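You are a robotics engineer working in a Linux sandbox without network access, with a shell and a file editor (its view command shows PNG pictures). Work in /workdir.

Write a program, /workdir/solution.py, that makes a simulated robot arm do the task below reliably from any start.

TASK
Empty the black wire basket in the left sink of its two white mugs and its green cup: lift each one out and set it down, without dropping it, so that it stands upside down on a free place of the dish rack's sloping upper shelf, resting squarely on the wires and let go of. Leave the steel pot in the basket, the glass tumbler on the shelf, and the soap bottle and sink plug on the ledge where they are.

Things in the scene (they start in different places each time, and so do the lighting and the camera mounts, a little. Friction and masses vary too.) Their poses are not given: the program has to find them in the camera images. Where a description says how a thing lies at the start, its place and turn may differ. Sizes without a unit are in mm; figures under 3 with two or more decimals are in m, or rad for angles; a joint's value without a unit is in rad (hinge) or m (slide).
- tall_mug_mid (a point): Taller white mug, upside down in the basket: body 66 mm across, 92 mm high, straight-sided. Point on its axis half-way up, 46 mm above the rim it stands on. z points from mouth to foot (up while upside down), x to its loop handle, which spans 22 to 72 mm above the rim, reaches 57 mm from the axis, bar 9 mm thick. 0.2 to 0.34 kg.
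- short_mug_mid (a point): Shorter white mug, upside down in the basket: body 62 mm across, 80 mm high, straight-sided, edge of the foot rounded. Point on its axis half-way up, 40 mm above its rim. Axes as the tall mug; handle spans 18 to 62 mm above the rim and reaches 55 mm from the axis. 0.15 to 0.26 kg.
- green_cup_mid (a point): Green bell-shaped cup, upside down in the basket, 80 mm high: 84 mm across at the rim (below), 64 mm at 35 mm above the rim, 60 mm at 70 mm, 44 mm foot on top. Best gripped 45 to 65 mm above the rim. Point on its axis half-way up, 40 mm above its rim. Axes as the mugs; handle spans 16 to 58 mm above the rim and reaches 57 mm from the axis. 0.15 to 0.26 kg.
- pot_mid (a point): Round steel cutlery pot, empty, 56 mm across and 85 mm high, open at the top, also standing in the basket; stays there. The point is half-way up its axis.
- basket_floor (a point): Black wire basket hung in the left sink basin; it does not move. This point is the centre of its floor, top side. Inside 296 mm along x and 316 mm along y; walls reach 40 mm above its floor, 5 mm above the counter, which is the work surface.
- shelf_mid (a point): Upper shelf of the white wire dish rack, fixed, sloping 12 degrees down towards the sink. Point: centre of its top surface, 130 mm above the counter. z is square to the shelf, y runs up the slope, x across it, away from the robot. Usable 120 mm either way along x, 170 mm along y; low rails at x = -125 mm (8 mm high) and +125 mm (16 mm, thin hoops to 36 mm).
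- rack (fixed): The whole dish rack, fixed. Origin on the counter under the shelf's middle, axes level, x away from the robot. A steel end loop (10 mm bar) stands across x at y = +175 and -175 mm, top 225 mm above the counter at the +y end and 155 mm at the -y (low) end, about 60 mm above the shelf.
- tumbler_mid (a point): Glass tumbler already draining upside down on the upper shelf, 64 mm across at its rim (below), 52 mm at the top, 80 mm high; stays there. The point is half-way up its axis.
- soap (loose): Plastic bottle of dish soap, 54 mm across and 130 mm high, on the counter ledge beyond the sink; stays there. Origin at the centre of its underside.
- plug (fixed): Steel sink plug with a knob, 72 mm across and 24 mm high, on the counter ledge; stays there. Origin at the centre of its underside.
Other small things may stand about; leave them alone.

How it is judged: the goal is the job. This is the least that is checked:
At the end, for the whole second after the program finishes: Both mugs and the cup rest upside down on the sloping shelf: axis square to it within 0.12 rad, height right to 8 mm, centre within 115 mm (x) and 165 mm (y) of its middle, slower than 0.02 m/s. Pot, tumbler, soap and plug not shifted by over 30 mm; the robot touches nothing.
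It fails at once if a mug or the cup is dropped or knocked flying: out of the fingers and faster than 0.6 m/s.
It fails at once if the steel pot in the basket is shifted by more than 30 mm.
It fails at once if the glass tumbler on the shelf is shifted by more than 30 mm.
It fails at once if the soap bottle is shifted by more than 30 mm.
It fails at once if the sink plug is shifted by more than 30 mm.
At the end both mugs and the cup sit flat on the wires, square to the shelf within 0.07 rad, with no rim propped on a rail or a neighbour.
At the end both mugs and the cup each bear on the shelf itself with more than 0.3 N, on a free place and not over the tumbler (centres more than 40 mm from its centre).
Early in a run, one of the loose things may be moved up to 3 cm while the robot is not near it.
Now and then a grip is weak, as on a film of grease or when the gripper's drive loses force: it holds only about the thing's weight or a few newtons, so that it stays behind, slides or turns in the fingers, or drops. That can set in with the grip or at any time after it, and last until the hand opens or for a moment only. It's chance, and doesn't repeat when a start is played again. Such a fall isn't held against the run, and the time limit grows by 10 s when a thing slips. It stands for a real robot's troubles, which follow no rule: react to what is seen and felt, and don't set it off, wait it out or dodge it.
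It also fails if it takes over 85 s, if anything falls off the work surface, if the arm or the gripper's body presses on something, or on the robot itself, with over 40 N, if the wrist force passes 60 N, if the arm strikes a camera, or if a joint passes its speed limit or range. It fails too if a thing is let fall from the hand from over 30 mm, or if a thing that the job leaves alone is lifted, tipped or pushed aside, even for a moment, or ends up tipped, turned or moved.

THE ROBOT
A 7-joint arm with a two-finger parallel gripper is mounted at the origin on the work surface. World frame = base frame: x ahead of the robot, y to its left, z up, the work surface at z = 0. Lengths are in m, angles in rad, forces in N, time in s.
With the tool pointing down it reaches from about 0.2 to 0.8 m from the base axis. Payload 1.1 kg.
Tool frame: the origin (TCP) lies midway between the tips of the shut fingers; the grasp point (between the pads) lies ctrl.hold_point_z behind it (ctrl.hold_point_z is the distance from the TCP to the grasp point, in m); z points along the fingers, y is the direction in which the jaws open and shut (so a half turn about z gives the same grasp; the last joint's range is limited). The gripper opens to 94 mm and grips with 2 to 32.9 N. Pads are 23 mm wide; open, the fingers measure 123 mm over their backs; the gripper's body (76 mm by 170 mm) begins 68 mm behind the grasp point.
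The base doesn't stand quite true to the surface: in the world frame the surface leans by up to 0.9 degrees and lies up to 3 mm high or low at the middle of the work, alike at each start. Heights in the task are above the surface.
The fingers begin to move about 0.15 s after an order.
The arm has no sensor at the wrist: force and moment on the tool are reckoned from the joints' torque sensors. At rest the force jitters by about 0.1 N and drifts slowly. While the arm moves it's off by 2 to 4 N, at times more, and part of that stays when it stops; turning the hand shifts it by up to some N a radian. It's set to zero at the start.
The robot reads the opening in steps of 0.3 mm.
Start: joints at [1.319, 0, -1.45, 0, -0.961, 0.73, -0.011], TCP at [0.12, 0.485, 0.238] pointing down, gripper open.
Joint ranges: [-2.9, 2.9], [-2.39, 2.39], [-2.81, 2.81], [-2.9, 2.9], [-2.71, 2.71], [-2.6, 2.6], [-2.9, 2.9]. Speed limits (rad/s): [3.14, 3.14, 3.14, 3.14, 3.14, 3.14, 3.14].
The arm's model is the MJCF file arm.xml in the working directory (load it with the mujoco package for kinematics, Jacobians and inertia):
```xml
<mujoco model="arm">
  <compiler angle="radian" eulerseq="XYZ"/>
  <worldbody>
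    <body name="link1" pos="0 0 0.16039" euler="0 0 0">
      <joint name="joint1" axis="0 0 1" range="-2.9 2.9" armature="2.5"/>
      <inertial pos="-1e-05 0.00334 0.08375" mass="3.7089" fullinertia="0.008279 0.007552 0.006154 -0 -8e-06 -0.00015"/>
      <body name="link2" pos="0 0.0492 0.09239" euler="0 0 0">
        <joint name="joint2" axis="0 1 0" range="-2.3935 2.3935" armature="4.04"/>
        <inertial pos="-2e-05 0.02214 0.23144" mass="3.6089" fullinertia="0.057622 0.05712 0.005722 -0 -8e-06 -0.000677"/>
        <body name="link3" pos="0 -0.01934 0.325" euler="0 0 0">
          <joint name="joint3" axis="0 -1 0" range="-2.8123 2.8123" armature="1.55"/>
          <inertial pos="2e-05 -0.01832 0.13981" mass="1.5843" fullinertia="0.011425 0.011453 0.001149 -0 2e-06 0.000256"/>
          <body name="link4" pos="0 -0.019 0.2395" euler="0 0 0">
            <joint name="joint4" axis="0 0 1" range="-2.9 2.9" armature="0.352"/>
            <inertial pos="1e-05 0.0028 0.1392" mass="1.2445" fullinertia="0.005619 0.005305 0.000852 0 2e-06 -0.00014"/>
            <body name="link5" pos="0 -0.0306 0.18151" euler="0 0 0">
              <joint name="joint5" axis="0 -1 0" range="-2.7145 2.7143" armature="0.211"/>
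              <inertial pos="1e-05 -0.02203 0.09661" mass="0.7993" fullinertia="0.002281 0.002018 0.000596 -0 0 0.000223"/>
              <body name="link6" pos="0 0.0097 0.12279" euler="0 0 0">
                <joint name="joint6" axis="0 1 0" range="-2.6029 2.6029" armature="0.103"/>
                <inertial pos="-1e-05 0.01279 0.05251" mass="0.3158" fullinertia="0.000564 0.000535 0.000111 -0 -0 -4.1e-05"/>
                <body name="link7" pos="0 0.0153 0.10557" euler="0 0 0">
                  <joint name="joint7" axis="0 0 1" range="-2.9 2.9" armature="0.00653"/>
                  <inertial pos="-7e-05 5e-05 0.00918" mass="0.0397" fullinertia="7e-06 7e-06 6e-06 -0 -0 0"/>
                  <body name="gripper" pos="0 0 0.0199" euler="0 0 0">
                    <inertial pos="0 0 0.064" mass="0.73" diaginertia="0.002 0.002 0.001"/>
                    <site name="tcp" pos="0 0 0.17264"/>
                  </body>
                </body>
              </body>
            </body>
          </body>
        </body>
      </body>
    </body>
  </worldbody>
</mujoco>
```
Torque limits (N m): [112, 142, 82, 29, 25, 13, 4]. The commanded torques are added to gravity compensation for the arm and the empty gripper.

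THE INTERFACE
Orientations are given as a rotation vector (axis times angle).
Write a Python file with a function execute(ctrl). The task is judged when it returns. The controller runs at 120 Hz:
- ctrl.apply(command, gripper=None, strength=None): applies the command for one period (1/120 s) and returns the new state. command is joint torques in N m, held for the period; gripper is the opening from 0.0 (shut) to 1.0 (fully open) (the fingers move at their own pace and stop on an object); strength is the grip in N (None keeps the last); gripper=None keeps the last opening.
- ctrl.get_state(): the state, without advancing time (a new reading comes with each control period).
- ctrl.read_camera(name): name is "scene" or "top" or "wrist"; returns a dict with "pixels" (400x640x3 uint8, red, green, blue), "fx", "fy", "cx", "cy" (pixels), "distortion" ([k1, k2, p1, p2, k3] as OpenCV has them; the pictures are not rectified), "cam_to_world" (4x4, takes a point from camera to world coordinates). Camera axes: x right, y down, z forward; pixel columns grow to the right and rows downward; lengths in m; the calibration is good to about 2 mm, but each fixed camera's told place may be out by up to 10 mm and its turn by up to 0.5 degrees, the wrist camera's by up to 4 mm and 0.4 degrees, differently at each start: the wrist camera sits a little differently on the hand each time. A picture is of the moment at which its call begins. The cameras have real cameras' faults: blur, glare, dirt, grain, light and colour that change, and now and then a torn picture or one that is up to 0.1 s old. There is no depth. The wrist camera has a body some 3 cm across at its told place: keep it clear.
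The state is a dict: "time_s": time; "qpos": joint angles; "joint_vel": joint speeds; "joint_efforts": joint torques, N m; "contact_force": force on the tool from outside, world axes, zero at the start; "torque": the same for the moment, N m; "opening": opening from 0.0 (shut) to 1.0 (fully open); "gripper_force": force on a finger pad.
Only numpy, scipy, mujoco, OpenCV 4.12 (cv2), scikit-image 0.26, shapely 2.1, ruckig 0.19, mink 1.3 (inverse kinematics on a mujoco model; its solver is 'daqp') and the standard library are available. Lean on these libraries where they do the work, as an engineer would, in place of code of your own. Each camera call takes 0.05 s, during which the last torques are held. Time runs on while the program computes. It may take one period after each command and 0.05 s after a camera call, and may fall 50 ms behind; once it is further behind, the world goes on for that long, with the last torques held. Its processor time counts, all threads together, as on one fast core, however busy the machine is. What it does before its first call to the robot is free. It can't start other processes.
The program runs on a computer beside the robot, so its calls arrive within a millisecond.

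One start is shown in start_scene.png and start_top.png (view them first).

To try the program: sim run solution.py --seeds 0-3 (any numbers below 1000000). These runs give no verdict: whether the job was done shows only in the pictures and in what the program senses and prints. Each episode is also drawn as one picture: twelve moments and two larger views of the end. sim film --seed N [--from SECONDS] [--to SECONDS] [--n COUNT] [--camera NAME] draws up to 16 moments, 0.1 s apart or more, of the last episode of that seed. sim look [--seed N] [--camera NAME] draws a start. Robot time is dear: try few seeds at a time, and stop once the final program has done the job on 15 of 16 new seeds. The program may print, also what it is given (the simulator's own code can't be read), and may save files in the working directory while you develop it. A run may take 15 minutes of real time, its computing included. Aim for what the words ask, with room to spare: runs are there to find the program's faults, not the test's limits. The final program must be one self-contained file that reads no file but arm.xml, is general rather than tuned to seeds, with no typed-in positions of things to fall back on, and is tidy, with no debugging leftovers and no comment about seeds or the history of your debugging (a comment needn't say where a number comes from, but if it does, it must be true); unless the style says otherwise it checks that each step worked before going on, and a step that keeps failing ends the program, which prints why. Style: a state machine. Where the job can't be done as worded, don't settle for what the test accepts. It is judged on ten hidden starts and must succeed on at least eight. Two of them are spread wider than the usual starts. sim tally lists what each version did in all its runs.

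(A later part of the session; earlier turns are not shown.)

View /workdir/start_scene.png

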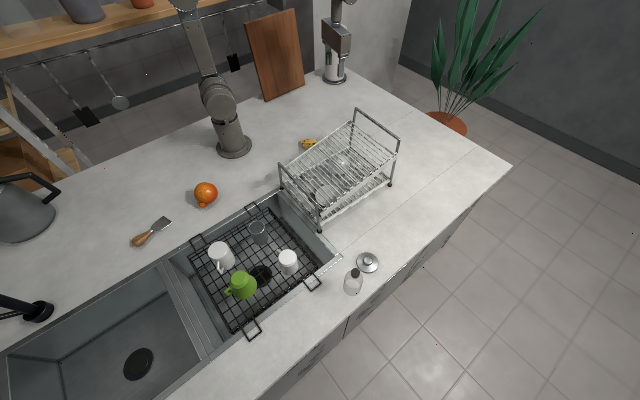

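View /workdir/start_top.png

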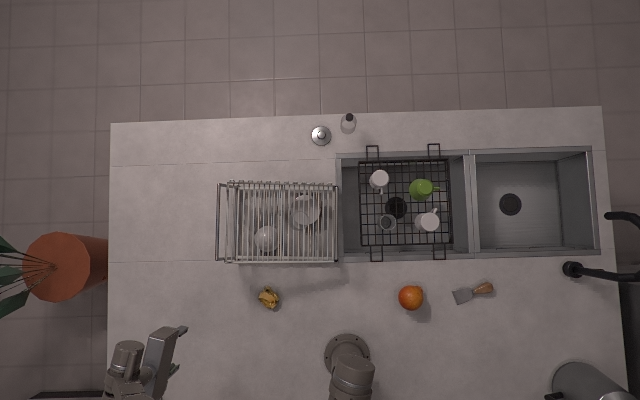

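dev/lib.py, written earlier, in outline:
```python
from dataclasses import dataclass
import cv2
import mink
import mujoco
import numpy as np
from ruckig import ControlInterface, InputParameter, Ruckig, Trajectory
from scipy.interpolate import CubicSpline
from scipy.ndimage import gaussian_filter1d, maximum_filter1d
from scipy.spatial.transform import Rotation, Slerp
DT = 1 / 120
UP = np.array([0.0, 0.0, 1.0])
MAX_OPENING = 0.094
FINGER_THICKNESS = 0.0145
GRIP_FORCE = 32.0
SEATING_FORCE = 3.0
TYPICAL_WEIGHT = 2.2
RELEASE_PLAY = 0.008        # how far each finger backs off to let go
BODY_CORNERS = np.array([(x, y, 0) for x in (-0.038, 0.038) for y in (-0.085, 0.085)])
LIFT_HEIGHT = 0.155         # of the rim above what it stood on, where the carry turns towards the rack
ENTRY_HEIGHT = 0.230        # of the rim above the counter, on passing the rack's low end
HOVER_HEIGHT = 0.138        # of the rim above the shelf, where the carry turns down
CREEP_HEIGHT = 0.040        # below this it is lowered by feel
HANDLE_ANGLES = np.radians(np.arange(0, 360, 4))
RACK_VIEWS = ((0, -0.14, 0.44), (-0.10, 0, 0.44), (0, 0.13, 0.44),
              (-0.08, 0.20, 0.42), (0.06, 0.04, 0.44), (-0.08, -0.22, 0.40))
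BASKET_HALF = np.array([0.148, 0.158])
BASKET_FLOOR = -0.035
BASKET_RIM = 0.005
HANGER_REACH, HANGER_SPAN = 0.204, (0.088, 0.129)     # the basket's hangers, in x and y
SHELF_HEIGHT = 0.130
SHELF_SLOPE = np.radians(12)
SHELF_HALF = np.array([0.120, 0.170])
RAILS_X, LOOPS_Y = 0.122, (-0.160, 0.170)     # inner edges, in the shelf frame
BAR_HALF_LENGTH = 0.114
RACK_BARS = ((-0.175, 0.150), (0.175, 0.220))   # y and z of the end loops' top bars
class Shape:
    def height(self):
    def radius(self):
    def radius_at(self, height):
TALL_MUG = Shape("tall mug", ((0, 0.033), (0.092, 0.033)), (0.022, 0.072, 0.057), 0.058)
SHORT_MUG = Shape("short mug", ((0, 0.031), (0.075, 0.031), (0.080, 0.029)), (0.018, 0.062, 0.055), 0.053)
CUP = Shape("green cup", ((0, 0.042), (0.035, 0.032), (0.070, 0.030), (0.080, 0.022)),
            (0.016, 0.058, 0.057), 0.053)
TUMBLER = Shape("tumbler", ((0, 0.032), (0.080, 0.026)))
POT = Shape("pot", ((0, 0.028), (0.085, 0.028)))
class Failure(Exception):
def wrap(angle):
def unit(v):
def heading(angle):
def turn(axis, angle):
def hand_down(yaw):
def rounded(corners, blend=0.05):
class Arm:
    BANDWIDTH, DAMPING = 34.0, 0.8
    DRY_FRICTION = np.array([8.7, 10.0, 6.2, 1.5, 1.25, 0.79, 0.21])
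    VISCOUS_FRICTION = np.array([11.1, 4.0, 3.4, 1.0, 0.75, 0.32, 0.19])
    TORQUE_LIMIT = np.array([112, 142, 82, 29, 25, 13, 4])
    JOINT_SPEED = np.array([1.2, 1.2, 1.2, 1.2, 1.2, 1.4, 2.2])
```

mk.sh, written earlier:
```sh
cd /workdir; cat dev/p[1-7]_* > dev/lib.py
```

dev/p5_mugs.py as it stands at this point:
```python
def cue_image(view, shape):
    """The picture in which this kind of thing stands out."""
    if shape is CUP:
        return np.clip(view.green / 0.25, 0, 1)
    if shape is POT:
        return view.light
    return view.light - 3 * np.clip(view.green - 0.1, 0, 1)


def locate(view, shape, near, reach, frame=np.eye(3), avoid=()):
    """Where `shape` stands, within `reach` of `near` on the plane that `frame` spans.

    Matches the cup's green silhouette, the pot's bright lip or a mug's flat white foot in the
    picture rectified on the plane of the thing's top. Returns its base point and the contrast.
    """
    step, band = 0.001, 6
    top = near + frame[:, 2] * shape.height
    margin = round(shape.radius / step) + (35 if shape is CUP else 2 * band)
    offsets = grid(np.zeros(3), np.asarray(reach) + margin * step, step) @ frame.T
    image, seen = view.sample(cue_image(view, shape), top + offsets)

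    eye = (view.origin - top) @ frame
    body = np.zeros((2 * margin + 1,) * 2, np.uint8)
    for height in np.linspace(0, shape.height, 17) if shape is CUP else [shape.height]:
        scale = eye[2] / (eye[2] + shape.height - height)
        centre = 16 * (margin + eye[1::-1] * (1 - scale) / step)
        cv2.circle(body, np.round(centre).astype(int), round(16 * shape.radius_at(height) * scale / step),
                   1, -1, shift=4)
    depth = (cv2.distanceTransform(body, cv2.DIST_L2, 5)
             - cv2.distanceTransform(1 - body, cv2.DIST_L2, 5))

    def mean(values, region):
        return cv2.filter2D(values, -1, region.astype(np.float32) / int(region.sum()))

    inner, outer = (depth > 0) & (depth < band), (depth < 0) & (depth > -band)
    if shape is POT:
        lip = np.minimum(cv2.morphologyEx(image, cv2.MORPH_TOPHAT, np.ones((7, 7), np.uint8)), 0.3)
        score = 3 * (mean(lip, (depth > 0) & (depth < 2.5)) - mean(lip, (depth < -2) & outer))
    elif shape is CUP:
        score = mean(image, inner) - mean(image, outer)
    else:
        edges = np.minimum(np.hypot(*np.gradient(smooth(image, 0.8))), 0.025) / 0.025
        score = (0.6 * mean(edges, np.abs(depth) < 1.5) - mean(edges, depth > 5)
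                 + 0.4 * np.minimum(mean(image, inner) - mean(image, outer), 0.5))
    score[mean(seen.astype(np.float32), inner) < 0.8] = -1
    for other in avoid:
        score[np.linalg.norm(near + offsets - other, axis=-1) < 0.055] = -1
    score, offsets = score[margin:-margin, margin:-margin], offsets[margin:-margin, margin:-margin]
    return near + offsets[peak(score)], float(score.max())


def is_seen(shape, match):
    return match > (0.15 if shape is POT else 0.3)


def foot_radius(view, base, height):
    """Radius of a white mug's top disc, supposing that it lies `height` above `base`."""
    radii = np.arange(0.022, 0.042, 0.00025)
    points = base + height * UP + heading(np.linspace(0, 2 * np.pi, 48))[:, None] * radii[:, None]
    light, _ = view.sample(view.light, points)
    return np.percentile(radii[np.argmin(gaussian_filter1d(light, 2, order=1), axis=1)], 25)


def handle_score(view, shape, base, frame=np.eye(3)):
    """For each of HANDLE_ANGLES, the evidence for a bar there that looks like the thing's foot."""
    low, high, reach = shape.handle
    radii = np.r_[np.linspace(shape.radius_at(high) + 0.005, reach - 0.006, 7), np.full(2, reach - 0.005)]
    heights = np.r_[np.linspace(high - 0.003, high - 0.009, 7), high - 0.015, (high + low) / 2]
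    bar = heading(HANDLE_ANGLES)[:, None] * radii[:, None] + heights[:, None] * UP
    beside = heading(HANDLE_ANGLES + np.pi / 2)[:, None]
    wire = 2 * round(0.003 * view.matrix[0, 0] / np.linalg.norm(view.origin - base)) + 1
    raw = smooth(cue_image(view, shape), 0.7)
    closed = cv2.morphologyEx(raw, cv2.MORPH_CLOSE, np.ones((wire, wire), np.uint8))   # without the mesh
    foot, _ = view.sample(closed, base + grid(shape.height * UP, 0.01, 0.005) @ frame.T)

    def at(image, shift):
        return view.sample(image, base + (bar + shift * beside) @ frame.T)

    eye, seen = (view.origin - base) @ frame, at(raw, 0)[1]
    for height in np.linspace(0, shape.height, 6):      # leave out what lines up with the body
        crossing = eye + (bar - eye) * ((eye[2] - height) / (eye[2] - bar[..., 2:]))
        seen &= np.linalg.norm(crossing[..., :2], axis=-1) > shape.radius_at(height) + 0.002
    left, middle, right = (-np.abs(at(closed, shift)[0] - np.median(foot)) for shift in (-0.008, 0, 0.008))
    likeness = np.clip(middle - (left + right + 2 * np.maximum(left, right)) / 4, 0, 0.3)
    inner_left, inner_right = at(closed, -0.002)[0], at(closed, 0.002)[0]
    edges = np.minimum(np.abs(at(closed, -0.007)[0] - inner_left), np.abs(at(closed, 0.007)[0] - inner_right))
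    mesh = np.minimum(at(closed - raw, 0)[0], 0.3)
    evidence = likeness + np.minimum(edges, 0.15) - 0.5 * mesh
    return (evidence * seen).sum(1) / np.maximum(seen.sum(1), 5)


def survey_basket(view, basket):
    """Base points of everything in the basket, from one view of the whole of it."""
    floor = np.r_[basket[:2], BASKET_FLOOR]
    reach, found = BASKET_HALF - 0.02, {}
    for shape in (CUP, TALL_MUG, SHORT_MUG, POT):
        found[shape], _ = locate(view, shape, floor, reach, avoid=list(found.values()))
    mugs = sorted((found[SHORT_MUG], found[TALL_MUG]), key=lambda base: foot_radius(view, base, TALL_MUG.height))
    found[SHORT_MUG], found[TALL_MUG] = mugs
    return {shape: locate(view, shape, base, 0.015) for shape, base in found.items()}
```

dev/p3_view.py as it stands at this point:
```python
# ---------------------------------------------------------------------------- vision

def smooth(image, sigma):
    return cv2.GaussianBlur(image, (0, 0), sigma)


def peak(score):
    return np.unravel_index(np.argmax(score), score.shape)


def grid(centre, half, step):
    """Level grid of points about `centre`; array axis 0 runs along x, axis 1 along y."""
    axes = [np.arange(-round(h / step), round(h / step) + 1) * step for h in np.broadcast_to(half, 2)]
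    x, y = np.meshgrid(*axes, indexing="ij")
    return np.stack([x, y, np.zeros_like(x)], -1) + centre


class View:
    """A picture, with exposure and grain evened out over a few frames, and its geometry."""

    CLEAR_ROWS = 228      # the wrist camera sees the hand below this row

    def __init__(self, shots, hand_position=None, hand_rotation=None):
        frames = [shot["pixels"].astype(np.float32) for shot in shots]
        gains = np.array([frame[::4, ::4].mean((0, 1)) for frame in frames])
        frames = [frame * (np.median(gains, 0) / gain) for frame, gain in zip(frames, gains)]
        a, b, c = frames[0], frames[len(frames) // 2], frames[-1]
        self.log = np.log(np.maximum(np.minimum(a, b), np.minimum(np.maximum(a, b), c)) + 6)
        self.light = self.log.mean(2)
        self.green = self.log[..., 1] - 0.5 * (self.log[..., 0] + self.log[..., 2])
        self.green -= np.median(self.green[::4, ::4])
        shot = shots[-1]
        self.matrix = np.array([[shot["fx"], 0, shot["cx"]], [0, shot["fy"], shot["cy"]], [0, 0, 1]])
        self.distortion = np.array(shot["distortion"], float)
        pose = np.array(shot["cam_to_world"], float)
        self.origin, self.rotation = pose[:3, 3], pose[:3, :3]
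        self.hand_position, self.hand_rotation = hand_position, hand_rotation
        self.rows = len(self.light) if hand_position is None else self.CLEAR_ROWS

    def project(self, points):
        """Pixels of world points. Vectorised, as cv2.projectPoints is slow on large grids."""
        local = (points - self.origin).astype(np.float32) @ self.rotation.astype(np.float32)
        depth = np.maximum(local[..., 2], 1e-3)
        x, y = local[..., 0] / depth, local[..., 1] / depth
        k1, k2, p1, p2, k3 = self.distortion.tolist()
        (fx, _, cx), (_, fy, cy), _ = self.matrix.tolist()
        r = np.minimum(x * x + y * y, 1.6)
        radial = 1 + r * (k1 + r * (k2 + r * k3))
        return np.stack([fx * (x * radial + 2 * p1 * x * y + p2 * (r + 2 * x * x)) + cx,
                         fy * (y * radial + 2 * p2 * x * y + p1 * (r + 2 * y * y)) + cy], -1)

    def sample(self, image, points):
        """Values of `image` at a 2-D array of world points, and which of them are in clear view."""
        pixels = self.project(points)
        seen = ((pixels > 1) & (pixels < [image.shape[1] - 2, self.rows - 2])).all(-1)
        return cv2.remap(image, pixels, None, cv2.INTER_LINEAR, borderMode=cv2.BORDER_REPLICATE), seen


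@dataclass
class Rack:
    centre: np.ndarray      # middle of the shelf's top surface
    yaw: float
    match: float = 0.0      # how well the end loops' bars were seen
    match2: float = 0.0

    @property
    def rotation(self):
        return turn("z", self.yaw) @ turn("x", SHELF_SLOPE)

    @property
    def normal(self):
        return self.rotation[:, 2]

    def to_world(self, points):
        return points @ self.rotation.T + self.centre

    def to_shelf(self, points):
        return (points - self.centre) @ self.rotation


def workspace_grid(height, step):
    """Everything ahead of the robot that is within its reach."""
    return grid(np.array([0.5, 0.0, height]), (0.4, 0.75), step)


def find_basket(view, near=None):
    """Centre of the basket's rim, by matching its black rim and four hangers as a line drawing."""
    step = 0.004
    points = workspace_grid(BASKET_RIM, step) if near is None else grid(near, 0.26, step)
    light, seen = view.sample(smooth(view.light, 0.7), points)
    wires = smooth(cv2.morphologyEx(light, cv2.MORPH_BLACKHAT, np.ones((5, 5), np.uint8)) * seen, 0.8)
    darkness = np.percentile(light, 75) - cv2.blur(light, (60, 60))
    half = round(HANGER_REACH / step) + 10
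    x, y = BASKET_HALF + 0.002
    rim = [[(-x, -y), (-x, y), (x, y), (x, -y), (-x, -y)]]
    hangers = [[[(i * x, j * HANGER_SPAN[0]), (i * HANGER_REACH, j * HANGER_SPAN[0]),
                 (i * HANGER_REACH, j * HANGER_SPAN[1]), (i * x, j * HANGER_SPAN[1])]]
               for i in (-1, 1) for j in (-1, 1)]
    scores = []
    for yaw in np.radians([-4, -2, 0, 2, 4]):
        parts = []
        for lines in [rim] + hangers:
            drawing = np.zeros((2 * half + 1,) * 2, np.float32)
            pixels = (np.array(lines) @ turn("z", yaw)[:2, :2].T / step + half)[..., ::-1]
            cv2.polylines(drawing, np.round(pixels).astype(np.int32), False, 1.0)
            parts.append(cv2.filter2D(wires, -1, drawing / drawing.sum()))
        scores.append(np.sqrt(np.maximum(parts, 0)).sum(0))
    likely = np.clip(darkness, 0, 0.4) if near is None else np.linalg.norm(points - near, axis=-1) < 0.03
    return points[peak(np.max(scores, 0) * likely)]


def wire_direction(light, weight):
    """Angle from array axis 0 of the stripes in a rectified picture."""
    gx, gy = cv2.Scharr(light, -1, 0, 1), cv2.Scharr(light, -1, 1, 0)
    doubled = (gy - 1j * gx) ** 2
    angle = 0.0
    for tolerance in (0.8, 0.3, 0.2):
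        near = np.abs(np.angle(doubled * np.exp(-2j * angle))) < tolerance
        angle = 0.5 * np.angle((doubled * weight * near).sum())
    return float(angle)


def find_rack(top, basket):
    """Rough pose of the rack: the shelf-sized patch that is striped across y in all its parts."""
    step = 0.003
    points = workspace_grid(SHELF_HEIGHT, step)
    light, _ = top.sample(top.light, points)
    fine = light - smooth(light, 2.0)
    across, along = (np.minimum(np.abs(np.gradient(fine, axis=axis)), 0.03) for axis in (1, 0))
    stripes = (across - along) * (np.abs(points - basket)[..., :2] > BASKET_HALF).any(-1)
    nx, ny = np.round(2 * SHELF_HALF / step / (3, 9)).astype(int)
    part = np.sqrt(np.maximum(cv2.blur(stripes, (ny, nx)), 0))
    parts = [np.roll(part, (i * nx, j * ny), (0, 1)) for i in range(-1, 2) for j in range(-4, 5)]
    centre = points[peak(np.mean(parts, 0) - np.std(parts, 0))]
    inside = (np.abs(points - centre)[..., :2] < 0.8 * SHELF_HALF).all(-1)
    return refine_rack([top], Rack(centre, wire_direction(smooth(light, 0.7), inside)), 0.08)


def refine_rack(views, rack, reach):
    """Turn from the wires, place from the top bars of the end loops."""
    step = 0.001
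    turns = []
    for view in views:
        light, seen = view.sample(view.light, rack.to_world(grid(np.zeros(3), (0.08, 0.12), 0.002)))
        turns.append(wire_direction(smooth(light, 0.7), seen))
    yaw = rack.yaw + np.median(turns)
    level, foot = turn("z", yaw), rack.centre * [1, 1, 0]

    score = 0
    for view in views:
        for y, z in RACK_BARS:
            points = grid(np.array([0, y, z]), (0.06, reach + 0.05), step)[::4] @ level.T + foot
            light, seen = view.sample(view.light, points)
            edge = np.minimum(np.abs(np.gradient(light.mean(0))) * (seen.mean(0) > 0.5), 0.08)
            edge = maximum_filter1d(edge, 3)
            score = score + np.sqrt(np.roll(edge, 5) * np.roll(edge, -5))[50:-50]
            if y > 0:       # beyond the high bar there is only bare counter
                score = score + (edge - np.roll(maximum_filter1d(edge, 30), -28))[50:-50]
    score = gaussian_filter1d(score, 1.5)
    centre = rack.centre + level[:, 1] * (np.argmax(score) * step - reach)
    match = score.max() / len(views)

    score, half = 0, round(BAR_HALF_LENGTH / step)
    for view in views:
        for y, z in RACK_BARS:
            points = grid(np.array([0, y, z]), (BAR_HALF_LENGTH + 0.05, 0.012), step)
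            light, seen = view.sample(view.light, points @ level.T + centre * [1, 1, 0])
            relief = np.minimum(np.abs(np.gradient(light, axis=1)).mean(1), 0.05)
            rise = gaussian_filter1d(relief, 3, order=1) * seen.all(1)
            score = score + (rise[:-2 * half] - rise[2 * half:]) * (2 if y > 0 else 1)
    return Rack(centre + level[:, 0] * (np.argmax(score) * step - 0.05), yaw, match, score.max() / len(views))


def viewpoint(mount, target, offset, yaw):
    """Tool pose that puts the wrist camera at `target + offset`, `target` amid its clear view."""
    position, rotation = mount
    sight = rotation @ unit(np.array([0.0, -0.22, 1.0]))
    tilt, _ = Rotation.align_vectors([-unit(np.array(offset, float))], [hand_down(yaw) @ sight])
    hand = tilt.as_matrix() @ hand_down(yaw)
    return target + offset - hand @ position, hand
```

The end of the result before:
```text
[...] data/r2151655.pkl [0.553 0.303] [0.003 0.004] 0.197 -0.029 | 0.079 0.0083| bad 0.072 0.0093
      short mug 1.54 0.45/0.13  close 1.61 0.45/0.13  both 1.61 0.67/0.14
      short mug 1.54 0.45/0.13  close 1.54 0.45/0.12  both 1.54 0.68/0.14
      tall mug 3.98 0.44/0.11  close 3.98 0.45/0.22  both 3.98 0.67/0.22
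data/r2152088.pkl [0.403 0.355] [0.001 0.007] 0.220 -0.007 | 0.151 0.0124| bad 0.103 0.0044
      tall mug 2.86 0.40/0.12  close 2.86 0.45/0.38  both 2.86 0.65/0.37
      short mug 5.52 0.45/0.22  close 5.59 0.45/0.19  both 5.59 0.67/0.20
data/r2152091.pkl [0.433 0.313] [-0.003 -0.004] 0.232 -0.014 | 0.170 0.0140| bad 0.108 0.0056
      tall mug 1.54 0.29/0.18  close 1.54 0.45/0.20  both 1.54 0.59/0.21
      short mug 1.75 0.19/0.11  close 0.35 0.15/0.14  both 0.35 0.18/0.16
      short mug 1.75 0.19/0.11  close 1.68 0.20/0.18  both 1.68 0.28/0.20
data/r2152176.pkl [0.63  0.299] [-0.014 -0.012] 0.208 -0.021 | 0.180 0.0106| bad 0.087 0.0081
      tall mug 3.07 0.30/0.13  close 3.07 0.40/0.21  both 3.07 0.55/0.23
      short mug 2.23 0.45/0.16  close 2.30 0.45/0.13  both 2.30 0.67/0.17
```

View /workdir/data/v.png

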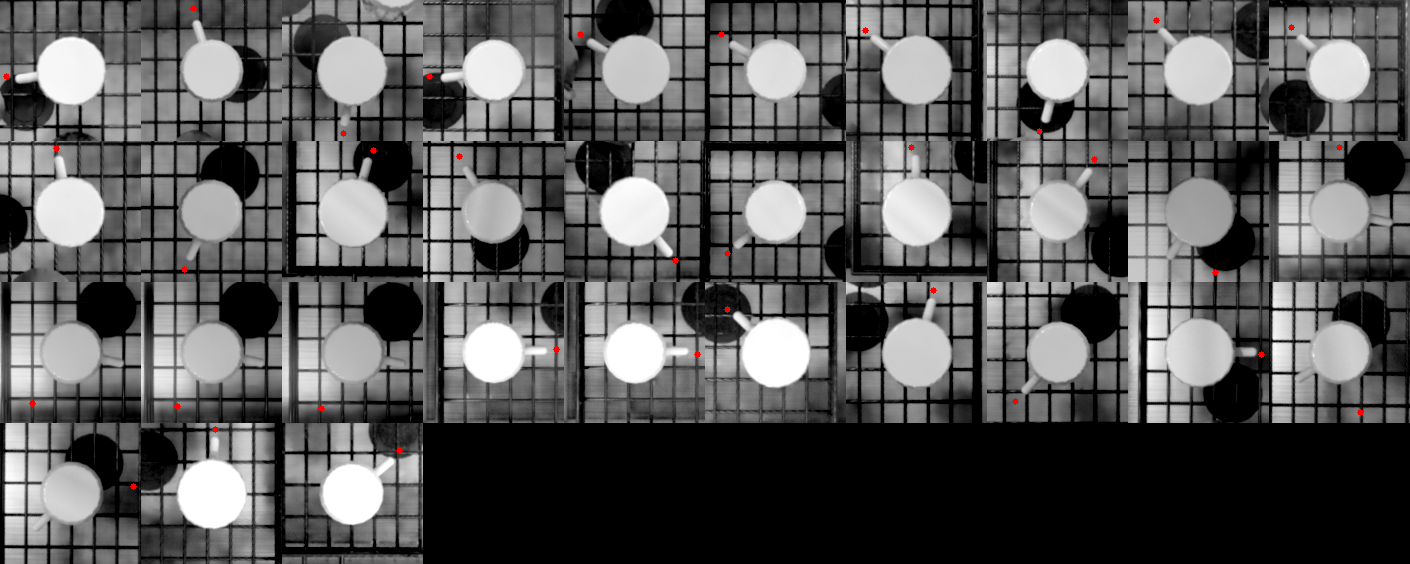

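```bash
cd /workdir; python3 - <<'E'
s=open('dev/p5_mugs.py').read()
a=s.index('def handle_score'); b=s.index('def survey_basket')
s=s[:a]+'''def handle_score(view, shape, base, frame=np.eye(3)):
    """For each of HANDLE_ANGLES, the evidence for a handle there.

    It may be lighter or darker than the sink behind it, so the test is for two edges a bar's
    width apart, with none of the basket's black mesh showing between them.
    """
    step, (_, high, reach) = 0.0005, shape.handle
    level = base + (high - 0.006) * frame[:, 2]
    image, seen = view.sample(cue_image(view, shape), level + grid(np.zeros(3), 0.075, step) @ frame.T)
    image = smooth(image, 1.2)
    mesh = cv2.morphologyEx(image, cv2.MORPH_BLACKHAT, np.ones((15, 15), np.uint8)) > 0.15
    clear = seen & (cv2.dilate(mesh.astype(np.uint8), np.ones((5, 5), np.uint8)) == 0)
    layers = np.dstack([*np.gradient(image), clear, mesh, image]).astype(np.float32)

    along, across = (heading(HANDLE_ANGLES + k)[:, None, :2] for k in (0, np.pi / 2))
    radii = np.arange(shape.radius_at(high) + 0.004, reach - 0.004, 0.001)[:, None]

    def at(shift):
        pixels = ((along * radii + across * shift + 0.075) / step)[..., ::-1].astype(np.float32)
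        return cv2.remap(layers, pixels, None, cv2.INTER_LINEAR)

    def edge(shift):
        strip = at(shift)
        slope = (strip[..., :2] * across).sum(-1)
        aligned = slope ** 2 / ((strip[..., :2] ** 2).sum(-1) + 0.008 ** 2)
        return (aligned * strip[..., 2]).mean(1)

    left, right = (np.max([edge(side * shift) for shift in (0.0035, 0.0045, 0.0055)], 0) for side in (-1, 1))
    middle, flanks = at(0), np.maximum(at(-0.008), at(0.008))
    lighter = np.clip(middle[..., 4] - flanks[..., 4], 0, 0.3) * (1 - np.maximum(at(-0.008), at(0.008))[..., 3])
    return np.sqrt(left * right) + lighter.mean(1) - middle[..., 3].mean(1)


'''+s[b:]
open('dev/p5_mugs.py','w').write(s)
s=open('dev/p3_view.py').read()
s=s.replace('''    centre = points[peak(np.mean(parts, 0) - np.std(parts, 0))]
    inside = (np.abs(points - centre)[..., :2] < 0.8 * SHELF_HALF).all(-1)
    return refine_rack([top], Rack(centre, wire_direction(smooth(light, 0.7), inside)), 0.08)
''','''    score, candidates = np.mean(parts, 0) - np.std(parts, 0), []
    for _ in range(4):
        centre = points[peak(score)]
        inside = (np.abs(points - centre)[..., :2] < 0.8 * SHELF_HALF).all(-1)
        rack = refine_rack([top], Rack(centre, wire_direction(smooth(light, 0.7), inside)), 0.08)
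        candidates.append((rack.match * score.max(), rack))
        score[np.linalg.norm(points - centre, axis=-1) < 0.08] = 0
    if DEBUG: print([(round(c,4),r.centre[:2].round(2).tolist(),round(r.match,2)) for c,r in candidates])
    return max(candidates, key=lambda candidate: candidate[0])[1]
''').replace("stripes = (across - along) * (np.abs(points - basket)[..., :2] > BASKET_HALF).any(-1)","stripes = (across - along) * (np.abs(points - basket)[..., :2] > BASKET_HALF).any(-1)\n    if DEBUG: DEBUG.append(np.hstack([np.exp(light),smooth(stripes,2)*6000+100]))")
open('dev/p3_view.py','w').write("DEBUG=[0]\n"+s)
E
sh dev/mk.sh; echo "cv2.imwrite('data/v2.png',np.clip(DEBUG[8],0,255).astype(np.uint8))" >> dev/t9.py; python3 dev/t9.py| sed 's/np.float..//g;s/array//g'
```

View /workdir/data/v.png

View /workdir/data/v2.png

```text
[((0.0169), [0.62, 0.33], (0.2)), ((0.0169), [0.62, 0.33], (0.2)), ((0.0058), [0.6, 0.13], (0.14)), ((0.005), [0.61, 0.53], (0.12))]
data/r2146228.pkl [0.617 0.332] [0.005 0.001] 0.196 0.013 | 0.191 0.0168| bad 0.101 0.0078
      tall mug 4.75 0.63/0.27  close 4.89 1.14/0.74  both 4.89 1.41/0.49
      short mug 3.49 1.10/0.52  close 3.42 1.04/0.40  both 3.42 1.53/0.54
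[((0.0141), [0.48, 0.3], (0.18)), ((0.0136), [0.48, 0.3], (0.18)), ((0.0047), [0.48, 0.09], (0.08)), ((0.0034), [0.48, 0.46], (0.08))]
data/r2147370.pkl [0.482 0.297] [ 0.009 -0.004] 0.176 0.003 | 0.177 0.0173| bad 0.094 0.0047
      tall mug 3.49 0.55/0.29  close 4.33 0.44/0.38  both 6.14 0.53/0.53
      short mug 4.89 0.82/0.24  close 4.89 1.05/0.60  both 4.89 1.46/0.63
[((0.0182), [0.46, 0.3], (0.23)), ((0.0172), [0.46, 0.3], (0.23)), ((0.009), [0.45, 0.1], (0.16)), ((0.0062), [0.45, 0.1], (0.16))]
data/r2147413.pkl [0.461 0.301] [-0.003 -0.001] 0.228 0.001 | 0.173 0.0151| bad 0.093 0.0095
      tall mug 4.19 1.02/0.47  close 4.12 0.99/0.62  both 4.12 1.40/0.78
      short mug 4.19 0.80/0.40  close 4.12 1.05/0.34  both 4.12 1.31/0.32
[((0.0138), [0.45, 0.23], (0.22)), ((0.0137), [0.45, 0.23], (0.22)), ((0.0037), [0.47, 0.14], (0.1)), ((0.0021), [0.47, 0.38], (0.08))]
data/r2147415.pkl [0.45 0.23] [-0.003  0.006] 0.224 -0.015 | 0.179 0.0124| bad 0.106 0.0060
      tall mug 4.05 0.98/0.53  close 4.05 0.60/0.47  both 4.05 1.09/0.47
      short mug 6.07 1.24/0.54  close 6.07 1.03/0.44  both 6.07 1.65/0.67
[((0.0132), [0.46, 0.29], (0.19)), ((0.0116), [0.46, 0.3], (0.18)), ((0.0059), [0.46, 0.23], (0.11)), ((0.0034), [0.45, 0.08], (0.09))]
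data/r2147416.pkl [0.458 0.294] [-0.006 -0.005] 0.193 0.019 | 0.181 0.0140| bad 0.078 0.0091
      tall mug 3.84 0.79/0.29  close 3.91 0.77/0.40  both 3.91 1.16/0.52
      short mug 3.98 0.65/0.24  close 4.05 0.79/0.52  both 4.05 0.94/0.40
[((0.0116), [0.59, 0.27], (0.19)), ((0.0119), [0.59, 0.27], (0.21)), ((0.002), [0.6, 0.15], (0.06)), ((0.0026), [0.59, 0.32], (0.07))]
data/r2150312.pkl [0.593 0.274] [-0.006 -0.01 ] 0.209 0.022 | 0.201 0.0169| bad 0.081 0.0066
      tall mug 3.35 0.89/0.28  close 3.35 0.91/0.39  both 3.35 1.36/0.46
      short mug 5.79 1.08/0.34  close 5.86 0.56/0.51  both 5.86 1.05/0.57
[((0.0148), [0.57, 0.28], (0.23)), ((0.0138), [0.57, 0.28], (0.23)), ((0.0084), [0.57, 0.17], (0.14)), ((0.0026), [0.55, 0.43], (0.08))]
data/r2150329.pkl [0.574 0.28 ] [-0.001 -0.003] 0.234 0.007 | 0.177 0.0129| bad 0.122 0.0065
      tall mug 2.93 0.75/0.28  close 2.86 0.58/0.48  both 2.86 0.91/0.46
      short mug 0.00 0.56/0.34  close 0.07 0.76/0.33  both 6.21 0.93/0.42
[((0.0095), [0.48, 0.09], (0.13)), ((0.0164), [0.46, 0.28], (0.22)), ((0.0133), [0.46, 0.29], (0.22)), ((0.0039), [0.45, 0.46], (0.08))]
data/r2151176.pkl [0.457 0.285] [ 0.01  -0.003] 0.217 0.005 | 0.173 0.0123| bad 0.099 0.0064
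      tall mug 0.70 0.57/0.50  close 0.70 0.97/0.52  both 0.70 1.25/0.65
      short mug 5.45 0.71/0.26  close 5.45 0.59/0.34  both 5.45 0.94/0.26
[((0.0175), [0.39, 0.35], (0.23)), ((0.0142), [0.38, 0.35], (0.23)), ((0.0081), [0.38, 0.53], (0.16)), ((0.0037), [0.38, 0.11], (0.14))]
data/r2151196.pkl [0.385 0.354] [0.007 0.008] 0.226 0.004 | 0.156 0.0131| bad 0.101 0.0050
      tall mug 3.21 0.90/0.34  close 3.14 0.72/0.61  both 3.14 1.12/0.55
      short mug 5.86 0.59/0.46  close 2.51 1.02/0.56  both 2.51 1.24/0.48
[((0.0147), [0.57, 0.25], (0.23)), ((0.0144), [0.57, 0.25], (0.23)), ((0.0048), [0.53, 0.16], (0.12)), ((0.0025), [0.55, 0.41], (0.08))]
data/r2151323.pkl [0.566 0.251] [-0.001  0.001] 0.231 0.007 | 0.166 0.0115| bad 0.095 0.0088
      tall mug 5.65 0.59/0.58  close 0.21 0.56/0.35  both 0.28 0.71/0.65
      short mug 3.00 0.42/0.40  close 2.93 0.80/0.68  both 2.93 0.93/0.57
      short mug 3.00 0.42/0.40  close 1.88 0.69/0.60  both 2.93 0.70/0.68
      short mug 3.00 0.42/0.40  close 5.72 0.62/0.61  both 5.72 0.70/0.60
      short mug 3.00 0.42/0.40  close 5.79 0.60/0.57  both 5.79 0.69/0.60
[((0.0095), [0.43, 0.3], (0.18)), ((0.0098), [0.43, 0.3], (0.2)), ((0.0042), [0.45, 0.15], (0.11)), ((0.0025), [0.5, 0.06], (0.09))]
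data/r2151559.pkl [0.431 0.3  ] [-0.011  0.018] 0.200 -0.017 | 0.097 0.0048| bad 0.062 0.0041
[((0.0114), [0.55, 0.3], (0.2)), ((0.0114), [0.55, 0.3], (0.21)), ((0.0073), [0.53, 0.1], (0.14)), ((0.0052), [0.54, 0.08], (0.11))]
data/r2151655.pkl [0.553 0.303] [0.003 0.004] 0.197 -0.029 | 0.079 0.0083| bad 0.072 0.0093
      short mug 1.61 1.14/0.32  close 1.61 0.88/0.61  both 1.61 1.45/0.56
      short mug 1.61 1.14/0.32  close 1.54 0.89/0.56  both 1.61 1.40/0.63
      tall mug 3.98 1.05/0.41  close 3.98 0.87/0.43  both 3.98 1.39/0.46
[((0.0179), [0.4, 0.35], (0.22)), ((0.0177), [0.4, 0.35], (0.22)), ((0.0052), [0.39, 0.54], (0.14)), ((0.0027), [0.41, 0.27], (0.08))]
data/r2152088.pkl [0.403 0.355] [0.001 0.007] 0.220 -0.007 | 0.151 0.0124| bad 0.103 0.0044
      tall mug 2.86 0.72/0.38  close 2.86 0.73/0.42  both 2.86 1.09/0.36
      short mug 5.52 0.68/0.38  close 5.59 0.67/0.66  both 5.59 0.96/0.65
[((0.0217), [0.43, 0.31], (0.23)), ((0.0051), [0.43, 0.46], (0.08)), ((0.0143), [0.43, 0.31], (0.23)), ((0.006), [0.44, 0.19], (0.13))]
data/r2152091.pkl [0.433 0.313] [-0.003 -0.004] 0.232 -0.014 | 0.170 0.0140| bad 0.108 0.0056
      tall mug 1.61 0.55/0.45  close 1.54 0.71/0.67  both 1.61 0.92/0.76
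      short mug 2.65 0.48/0.33  close 5.24 0.61/0.56  both 5.24 0.72/0.70
      short mug 2.65 0.48/0.33  close 6.14 0.64/0.61  both 6.14 0.75/0.64
[((0.0141), [0.63, 0.3], (0.21)), ((0.0136), [0.63, 0.3], (0.21)), ((0.0047), [0.62, 0.19], (0.08)), ((0.0048), [0.61, 0.1], (0.11))]
data/r2152176.pkl [0.63  0.299] [-0.014 -0.012] 0.208 -0.021 | 0.180 0.0106| bad 0.087 0.0081
      tall mug 1.82 0.35/0.33  close 3.07 0.56/0.56  both 3.07 0.70/0.53
      short mug 2.23 1.03/0.35  close 2.23 1.12/0.48  both 2.23 1.64/0.29
```

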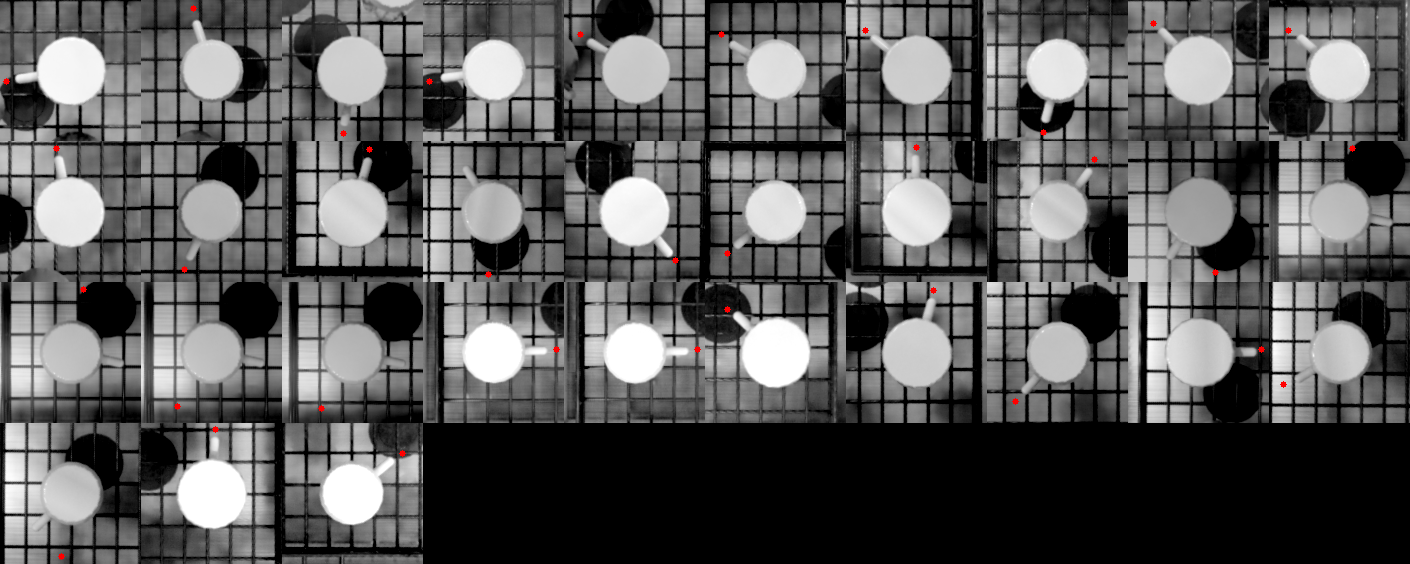

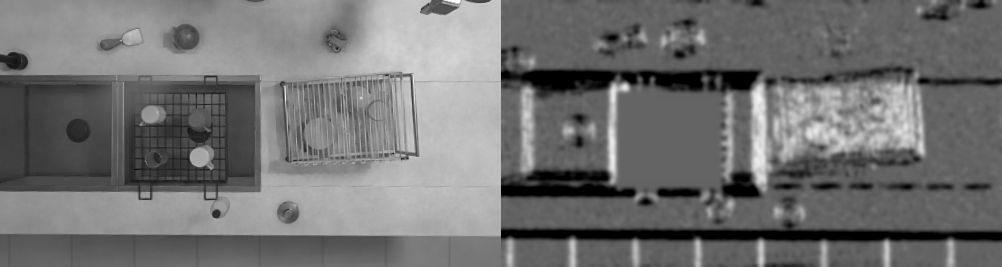

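```bash
cd /workdir; cat > dev/t10.py <<'E'
from lib import *
import pickle,glob,sys
DEBUG.clear()
cases=[]
for f in sorted(glob.glob('data/r*.pkl')):
    o=pickle.load(open(f,'rb'));V=lambda n:[View(*a) for t,m,a in o['views'] if n in m]
    top=View(*o['views'][0][2]);b=find_basket(top)
    B=V('inspect_basket');S=[survey_basket(v,b) for v in B]
    for v in V('aim'):
        for sh in (TALL_MUG,SHORT_MUG):
            p,c=locate(v,sh,S[0][sh][0],.03)
            if c>.3 and np.linalg.norm(v.project(p[None]+UP*.08)[0]-[320,120])<25:
                cases.append((sh.name,[(v,p)]+[(w,s[sh][0]) for w,s in zip(B,S)]))
pickle.dump(cases,open('data/handles.bin','wb'))
rows=[]
for i in (2,13,18,19,29,31):
    v,p=cases[i][1][0];lg,_=v.sample(v.log,grid(p+UP*.06,.07,.00055));l=lg.mean(2);c=smooth(lg[...,0]-lg[...,2],2);g=smooth(lg[...,1]-l,2)
    G=lambda x:np.dstack([x]*3)
    rows.append(np.vstack([(lg[...,::-1]-np.median(l))*160+110,G((c-np.median(c))*900+110),G((g-np.median(g))*2500+110)]))
cv2.imwrite('data/v.png',np.clip(np.hstack(rows),0,255).astype(np.uint8))
E
python3 dev/t10.py
```

View /workdir/data/v.png

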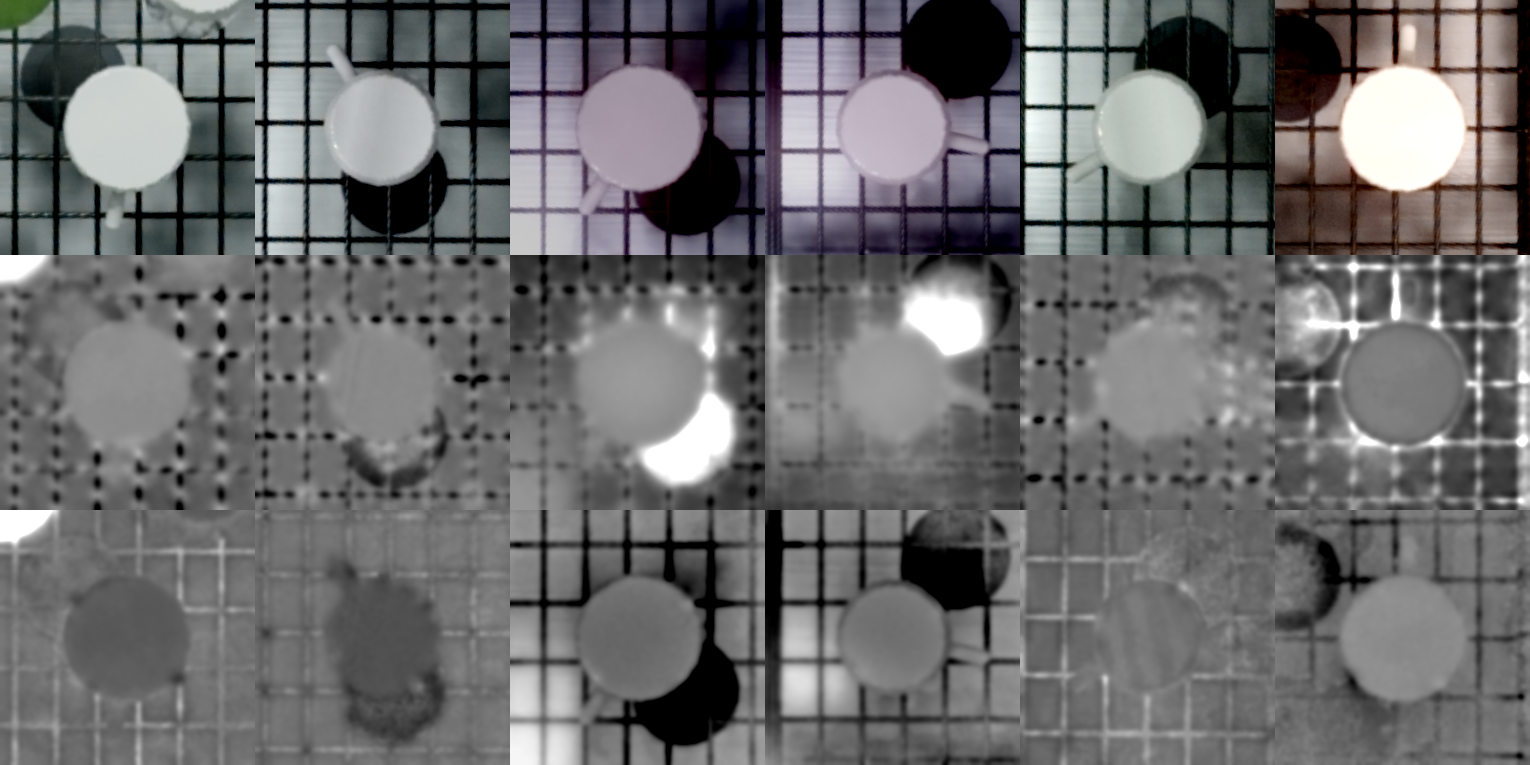

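```bash
cd /workdir; cat > dev/t11.py <<'E'
from lib import *
import pickle,sys,itertools
cases=pickle.load(open('data/handles.bin','rb'))
lab=[4.85,3.45,6.14,4.85,4.15,4.15,4.05,6.03,3.87,4.0,3.35,5.83,2.8,3.70,.7,5.45,3.17,2.51,5.65,1.35,1.35,1.35,1.35,1.6,1.57,3.98,2.86,5.57,1.57,5.25,5.25,3.07,2.27]
def prep(view,shape,base,frame=np.eye(3)):
    step, (_, high, reach) = 0.0005, shape.handle
    level = base + (high - 0.006) * frame[:, 2]
    image, seen = view.sample(cue_image(view, shape), level + grid(np.zeros(3), 0.075, step) @ frame.T)
    return smooth(image,1.0)
def score(image,shape,th,dil,eps,wl,wm,wt):
    step, (_, high, reach) = 0.0005, shape.handle
    dark=np.maximum(*(cv2.morphologyEx(cv2.blur(image,k[::-1]),cv2.MORPH_BLACKHAT,np.ones(k[::-1][::-1],np.uint8)) for k in ((1,17),(17,1)))) if 0 else cv2.morphologyEx(image, cv2.MORPH_BLACKHAT, np.ones((17, 17), np.uint8))
    mesh=dark>th
    clear=(cv2.dilate(mesh.astype(np.uint8), np.ones((dil, dil), np.uint8)) == 0).astype(np.float32)
    filled=np.where(clear>0,image,smooth(image*clear,4)/(smooth(clear,4)+1e-6)).astype(np.float32)
    layers=np.dstack([filled,clear,mesh]).astype(np.float32)
    along, across = (heading(HANDLE_ANGLES + k)[:, None, :2] for k in (0, np.pi / 2))
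    radii = np.arange(shape.radius_at(high) + 0.004, reach - 0.003, 0.001)[:, None]
    def at(shift,r=radii):
        pixels = ((along * r + across * shift + 0.075) / step)[..., ::-1].astype(np.float32)
        return cv2.remap(layers, pixels, None, cv2.INTER_LINEAR)
    sh=np.arange(-9,9.1,1)*.001
    S=np.array([at(s) for s in sh])   # shift, angle, radius, layer
    w=S[1:,...,1]*S[:-1,...,1]
    slope=(np.clip(np.diff(S[...,0],axis=0),-.08,.08)*w).sum(2)/np.maximum(w.sum(2),8)
    bend=np.abs(slope-.5*(np.roll(slope,3,0)+np.roll(slope,-3,0))) if wt else np.abs(slope)
    left,right=bend[3:7].max(0),bend[11:15].max(0)
    e=np.minimum(left,right); e=e/(e+eps)
    lighter=np.clip(S[8:11,...,0].mean(0)-np.maximum(S[1,...,0],S[-2,...,0]),0,.2).mean(1)
    return e+wl*lighter-wm*S[7:12,...,2].mean((0,2))
SH={s.name:s for s in (TALL_MUG,SHORT_MUG)}
P=[[prep(v,SH[n],p) for v,p in vs] for n,vs in cases]
res=[]
for par in itertools.product((.12,.25),(5,9),(.02,),(1,3),(.5,1.5),(0,1)):
    m=[];m0=[]
    for (n,_),ims,l in zip(cases,P,lab):
        h=[score(i,SH[n],*par) for i in ims];d=abs(wrap(HANDLE_ANGLES-l))
        f=lambda h:h[d<.2].max()-h[d>.4].max()
        m.append(f(h[0]+.25*(h[1]+h[2])));m0.append(f(h[0]))
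    m=np.array(m);print(par,(m<0).sum(),(np.array(m0)<0).sum(),np.sort(m)[:6].round(2),np.argsort(m)[:6],np.median(m).round(2))
E
python3 dev/t11.py
```

```text
(0.12, 5, 0.02, 1, 0.5, 0) 7 7 [-0.51 -0.46 -0.42 -0.39 -0.35 -0.33] [21 20 22 30 19 18] 0.74
(0.12, 5, 0.02, 1, 0.5, 1) 5 6 [-0.12 -0.11 -0.08 -0.07 -0.    0.08] [20 30 29 19 21 13] 0.68
(0.12, 5, 0.02, 1, 1.5, 0) 8 7 [-0.55 -0.51 -0.46 -0.42 -0.39 -0.34] [21 30 20 22 29 18] 0.84
(0.12, 5, 0.02, 1, 1.5, 1) 5 5 [-0.33 -0.25 -0.13 -0.05 -0.01  0.06] [30 29 20  2 19 21] 0.79
(0.12, 5, 0.02, 3, 0.5, 0) 7 7 [-0.59 -0.4  -0.4  -0.36 -0.31 -0.26] [30 18 29 21 20 22] 1.13
(0.12, 5, 0.02, 3, 0.5, 1) 2 6 [-0.26 -0.19  0.    0.04  0.09  0.15] [29 30 13 20 19 21] 1.12
(0.12, 5, 0.02, 3, 1.5, 0) 7 7 [-0.65 -0.57 -0.41 -0.4  -0.3  -0.26] [30 29 18 21 20 22] 1.24
(0.12, 5, 0.02, 3, 1.5, 1) 2 6 [-0.43 -0.41  0.03  0.1   0.16  0.2 ] [29 30 20 13 19  2] 1.23
(0.12, 9, 0.02, 1, 0.5, 0) 11 11 [-0.69 -0.63 -0.58 -0.57 -0.56 -0.47] [21 22 20 18 29 19] 0.46
(0.12, 9, 0.02, 1, 0.5, 1) 8 8 [-0.34 -0.29 -0.21 -0.2  -0.15 -0.12] [20 30 21 18 19 29] 0.57
(0.12, 9, 0.02, 1, 1.5, 0) 11 9 [-0.9  -0.72 -0.68 -0.63 -0.61 -0.57] [29 21 18 22 19 20] 0.53
(0.12, 9, 0.02, 1, 1.5, 1) 8 9 [-0.47 -0.35 -0.35 -0.29 -0.2  -0.17] [30 20  2 29 18 21] 0.65
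(0.12, 9, 0.02, 3, 0.5, 0) 7 9 [-0.73 -0.61 -0.54 -0.53 -0.49 -0.42] [29 18 30 21 22 19] 0.87
(0.12, 9, 0.02, 3, 0.5, 1) 5 8 [-0.42 -0.31 -0.3  -0.18 -0.06  0.05] [30 18 29 20 21 19] 1.04
(0.12, 9, 0.02, 3, 1.5, 0) 8 10 [-1.08 -0.7  -0.62 -0.57 -0.5  -0.4 ] [29 18 30 21 22 20] 1.04
(0.12, 9, 0.02, 3, 1.5, 1) 6 7 [-0.48 -0.47 -0.31 -0.19 -0.13 -0.01] [30 29 18 20  2 21] 1.11
(0.25, 5, 0.02, 1, 0.5, 0) 3 5 [-0.22 -0.11 -0.02  0.07  0.09  0.14] [30 20 21 18 13 19] 0.64
(0.25, 5, 0.02, 1, 0.5, 1) 0 1 [0.01 0.18 0.23 0.27 0.31 0.33] [13 30 20  2 21 29] 0.56
(0.25, 5, 0.02, 1, 1.5, 0) 3 4 [-0.3  -0.06 -0.04  0.1   0.11  0.12] [30 20 21 13 18  2] 0.7
(0.25, 5, 0.02, 1, 1.5, 1) 0 1 [0.02 0.11 0.2  0.21 0.31 0.35] [13 30 20  2 21 29] 0.62
(0.25, 5, 0.02, 3, 0.5, 0) 3 6 [-0.39 -0.11 -0.01  0.02  0.06  0.07] [30 20 29 13 21 18] 1.1
(0.25, 5, 0.02, 3, 0.5, 1) 1 3 [-0.06  0.05  0.16  0.24  0.3   0.45] [13 30 29 20 21 18] 1.04
(0.25, 5, 0.02, 3, 1.5, 0) 3 5 [-0.46 -0.06 -0.    0.03  0.1   0.11] [30 20 29 13 21 18] 1.21
(0.25, 5, 0.02, 3, 1.5, 1) 2 2 [-0.05 -0.02  0.18  0.26  0.37  0.48] [13 30 29 20 21  2] 1.12
(0.25, 9, 0.02, 1, 0.5, 0) 7 6 [-0.22 -0.18 -0.16 -0.11 -0.08 -0.03] [20 21 30 12 18 13] 0.6
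(0.25, 9, 0.02, 1, 0.5, 1) 1 2 [-0.16  0.15  0.2   0.2   0.23  0.25] [13 20 29 30 12 19] 0.53
(0.25, 9, 0.02, 1, 1.5, 0) 6 6 [-0.48 -0.47 -0.24 -0.08 -0.02 -0.01] [20 21 30 18 13 12] 0.64
(0.25, 9, 0.02, 1, 1.5, 1) 1 2 [-0.15  0.11  0.13  0.21  0.24  0.25] [13 20 30 29 21 19] 0.57
(0.25, 9, 0.02, 3, 0.5, 0) 6 7 [-0.31 -0.22 -0.18 -0.18 -0.08 -0.07] [30 20 29 21 18 13] 0.98
(0.25, 9, 0.02, 3, 0.5, 1) 1 4 [-0.23  0.03  0.05  0.16  0.24  0.26] [13 29 30 20 18 21] 1.0
(0.25, 9, 0.02, 3, 1.5, 0) 6 7 [-0.39 -0.36 -0.31 -0.17 -0.08 -0.07] [30 21 20 29 18 13] 1.09
(0.25, 9, 0.02, 3, 1.5, 1) 2 3 [-0.22 -0.03  0.04  0.12  0.24  0.27] [13 30 29 20 21 18] 1.05
```

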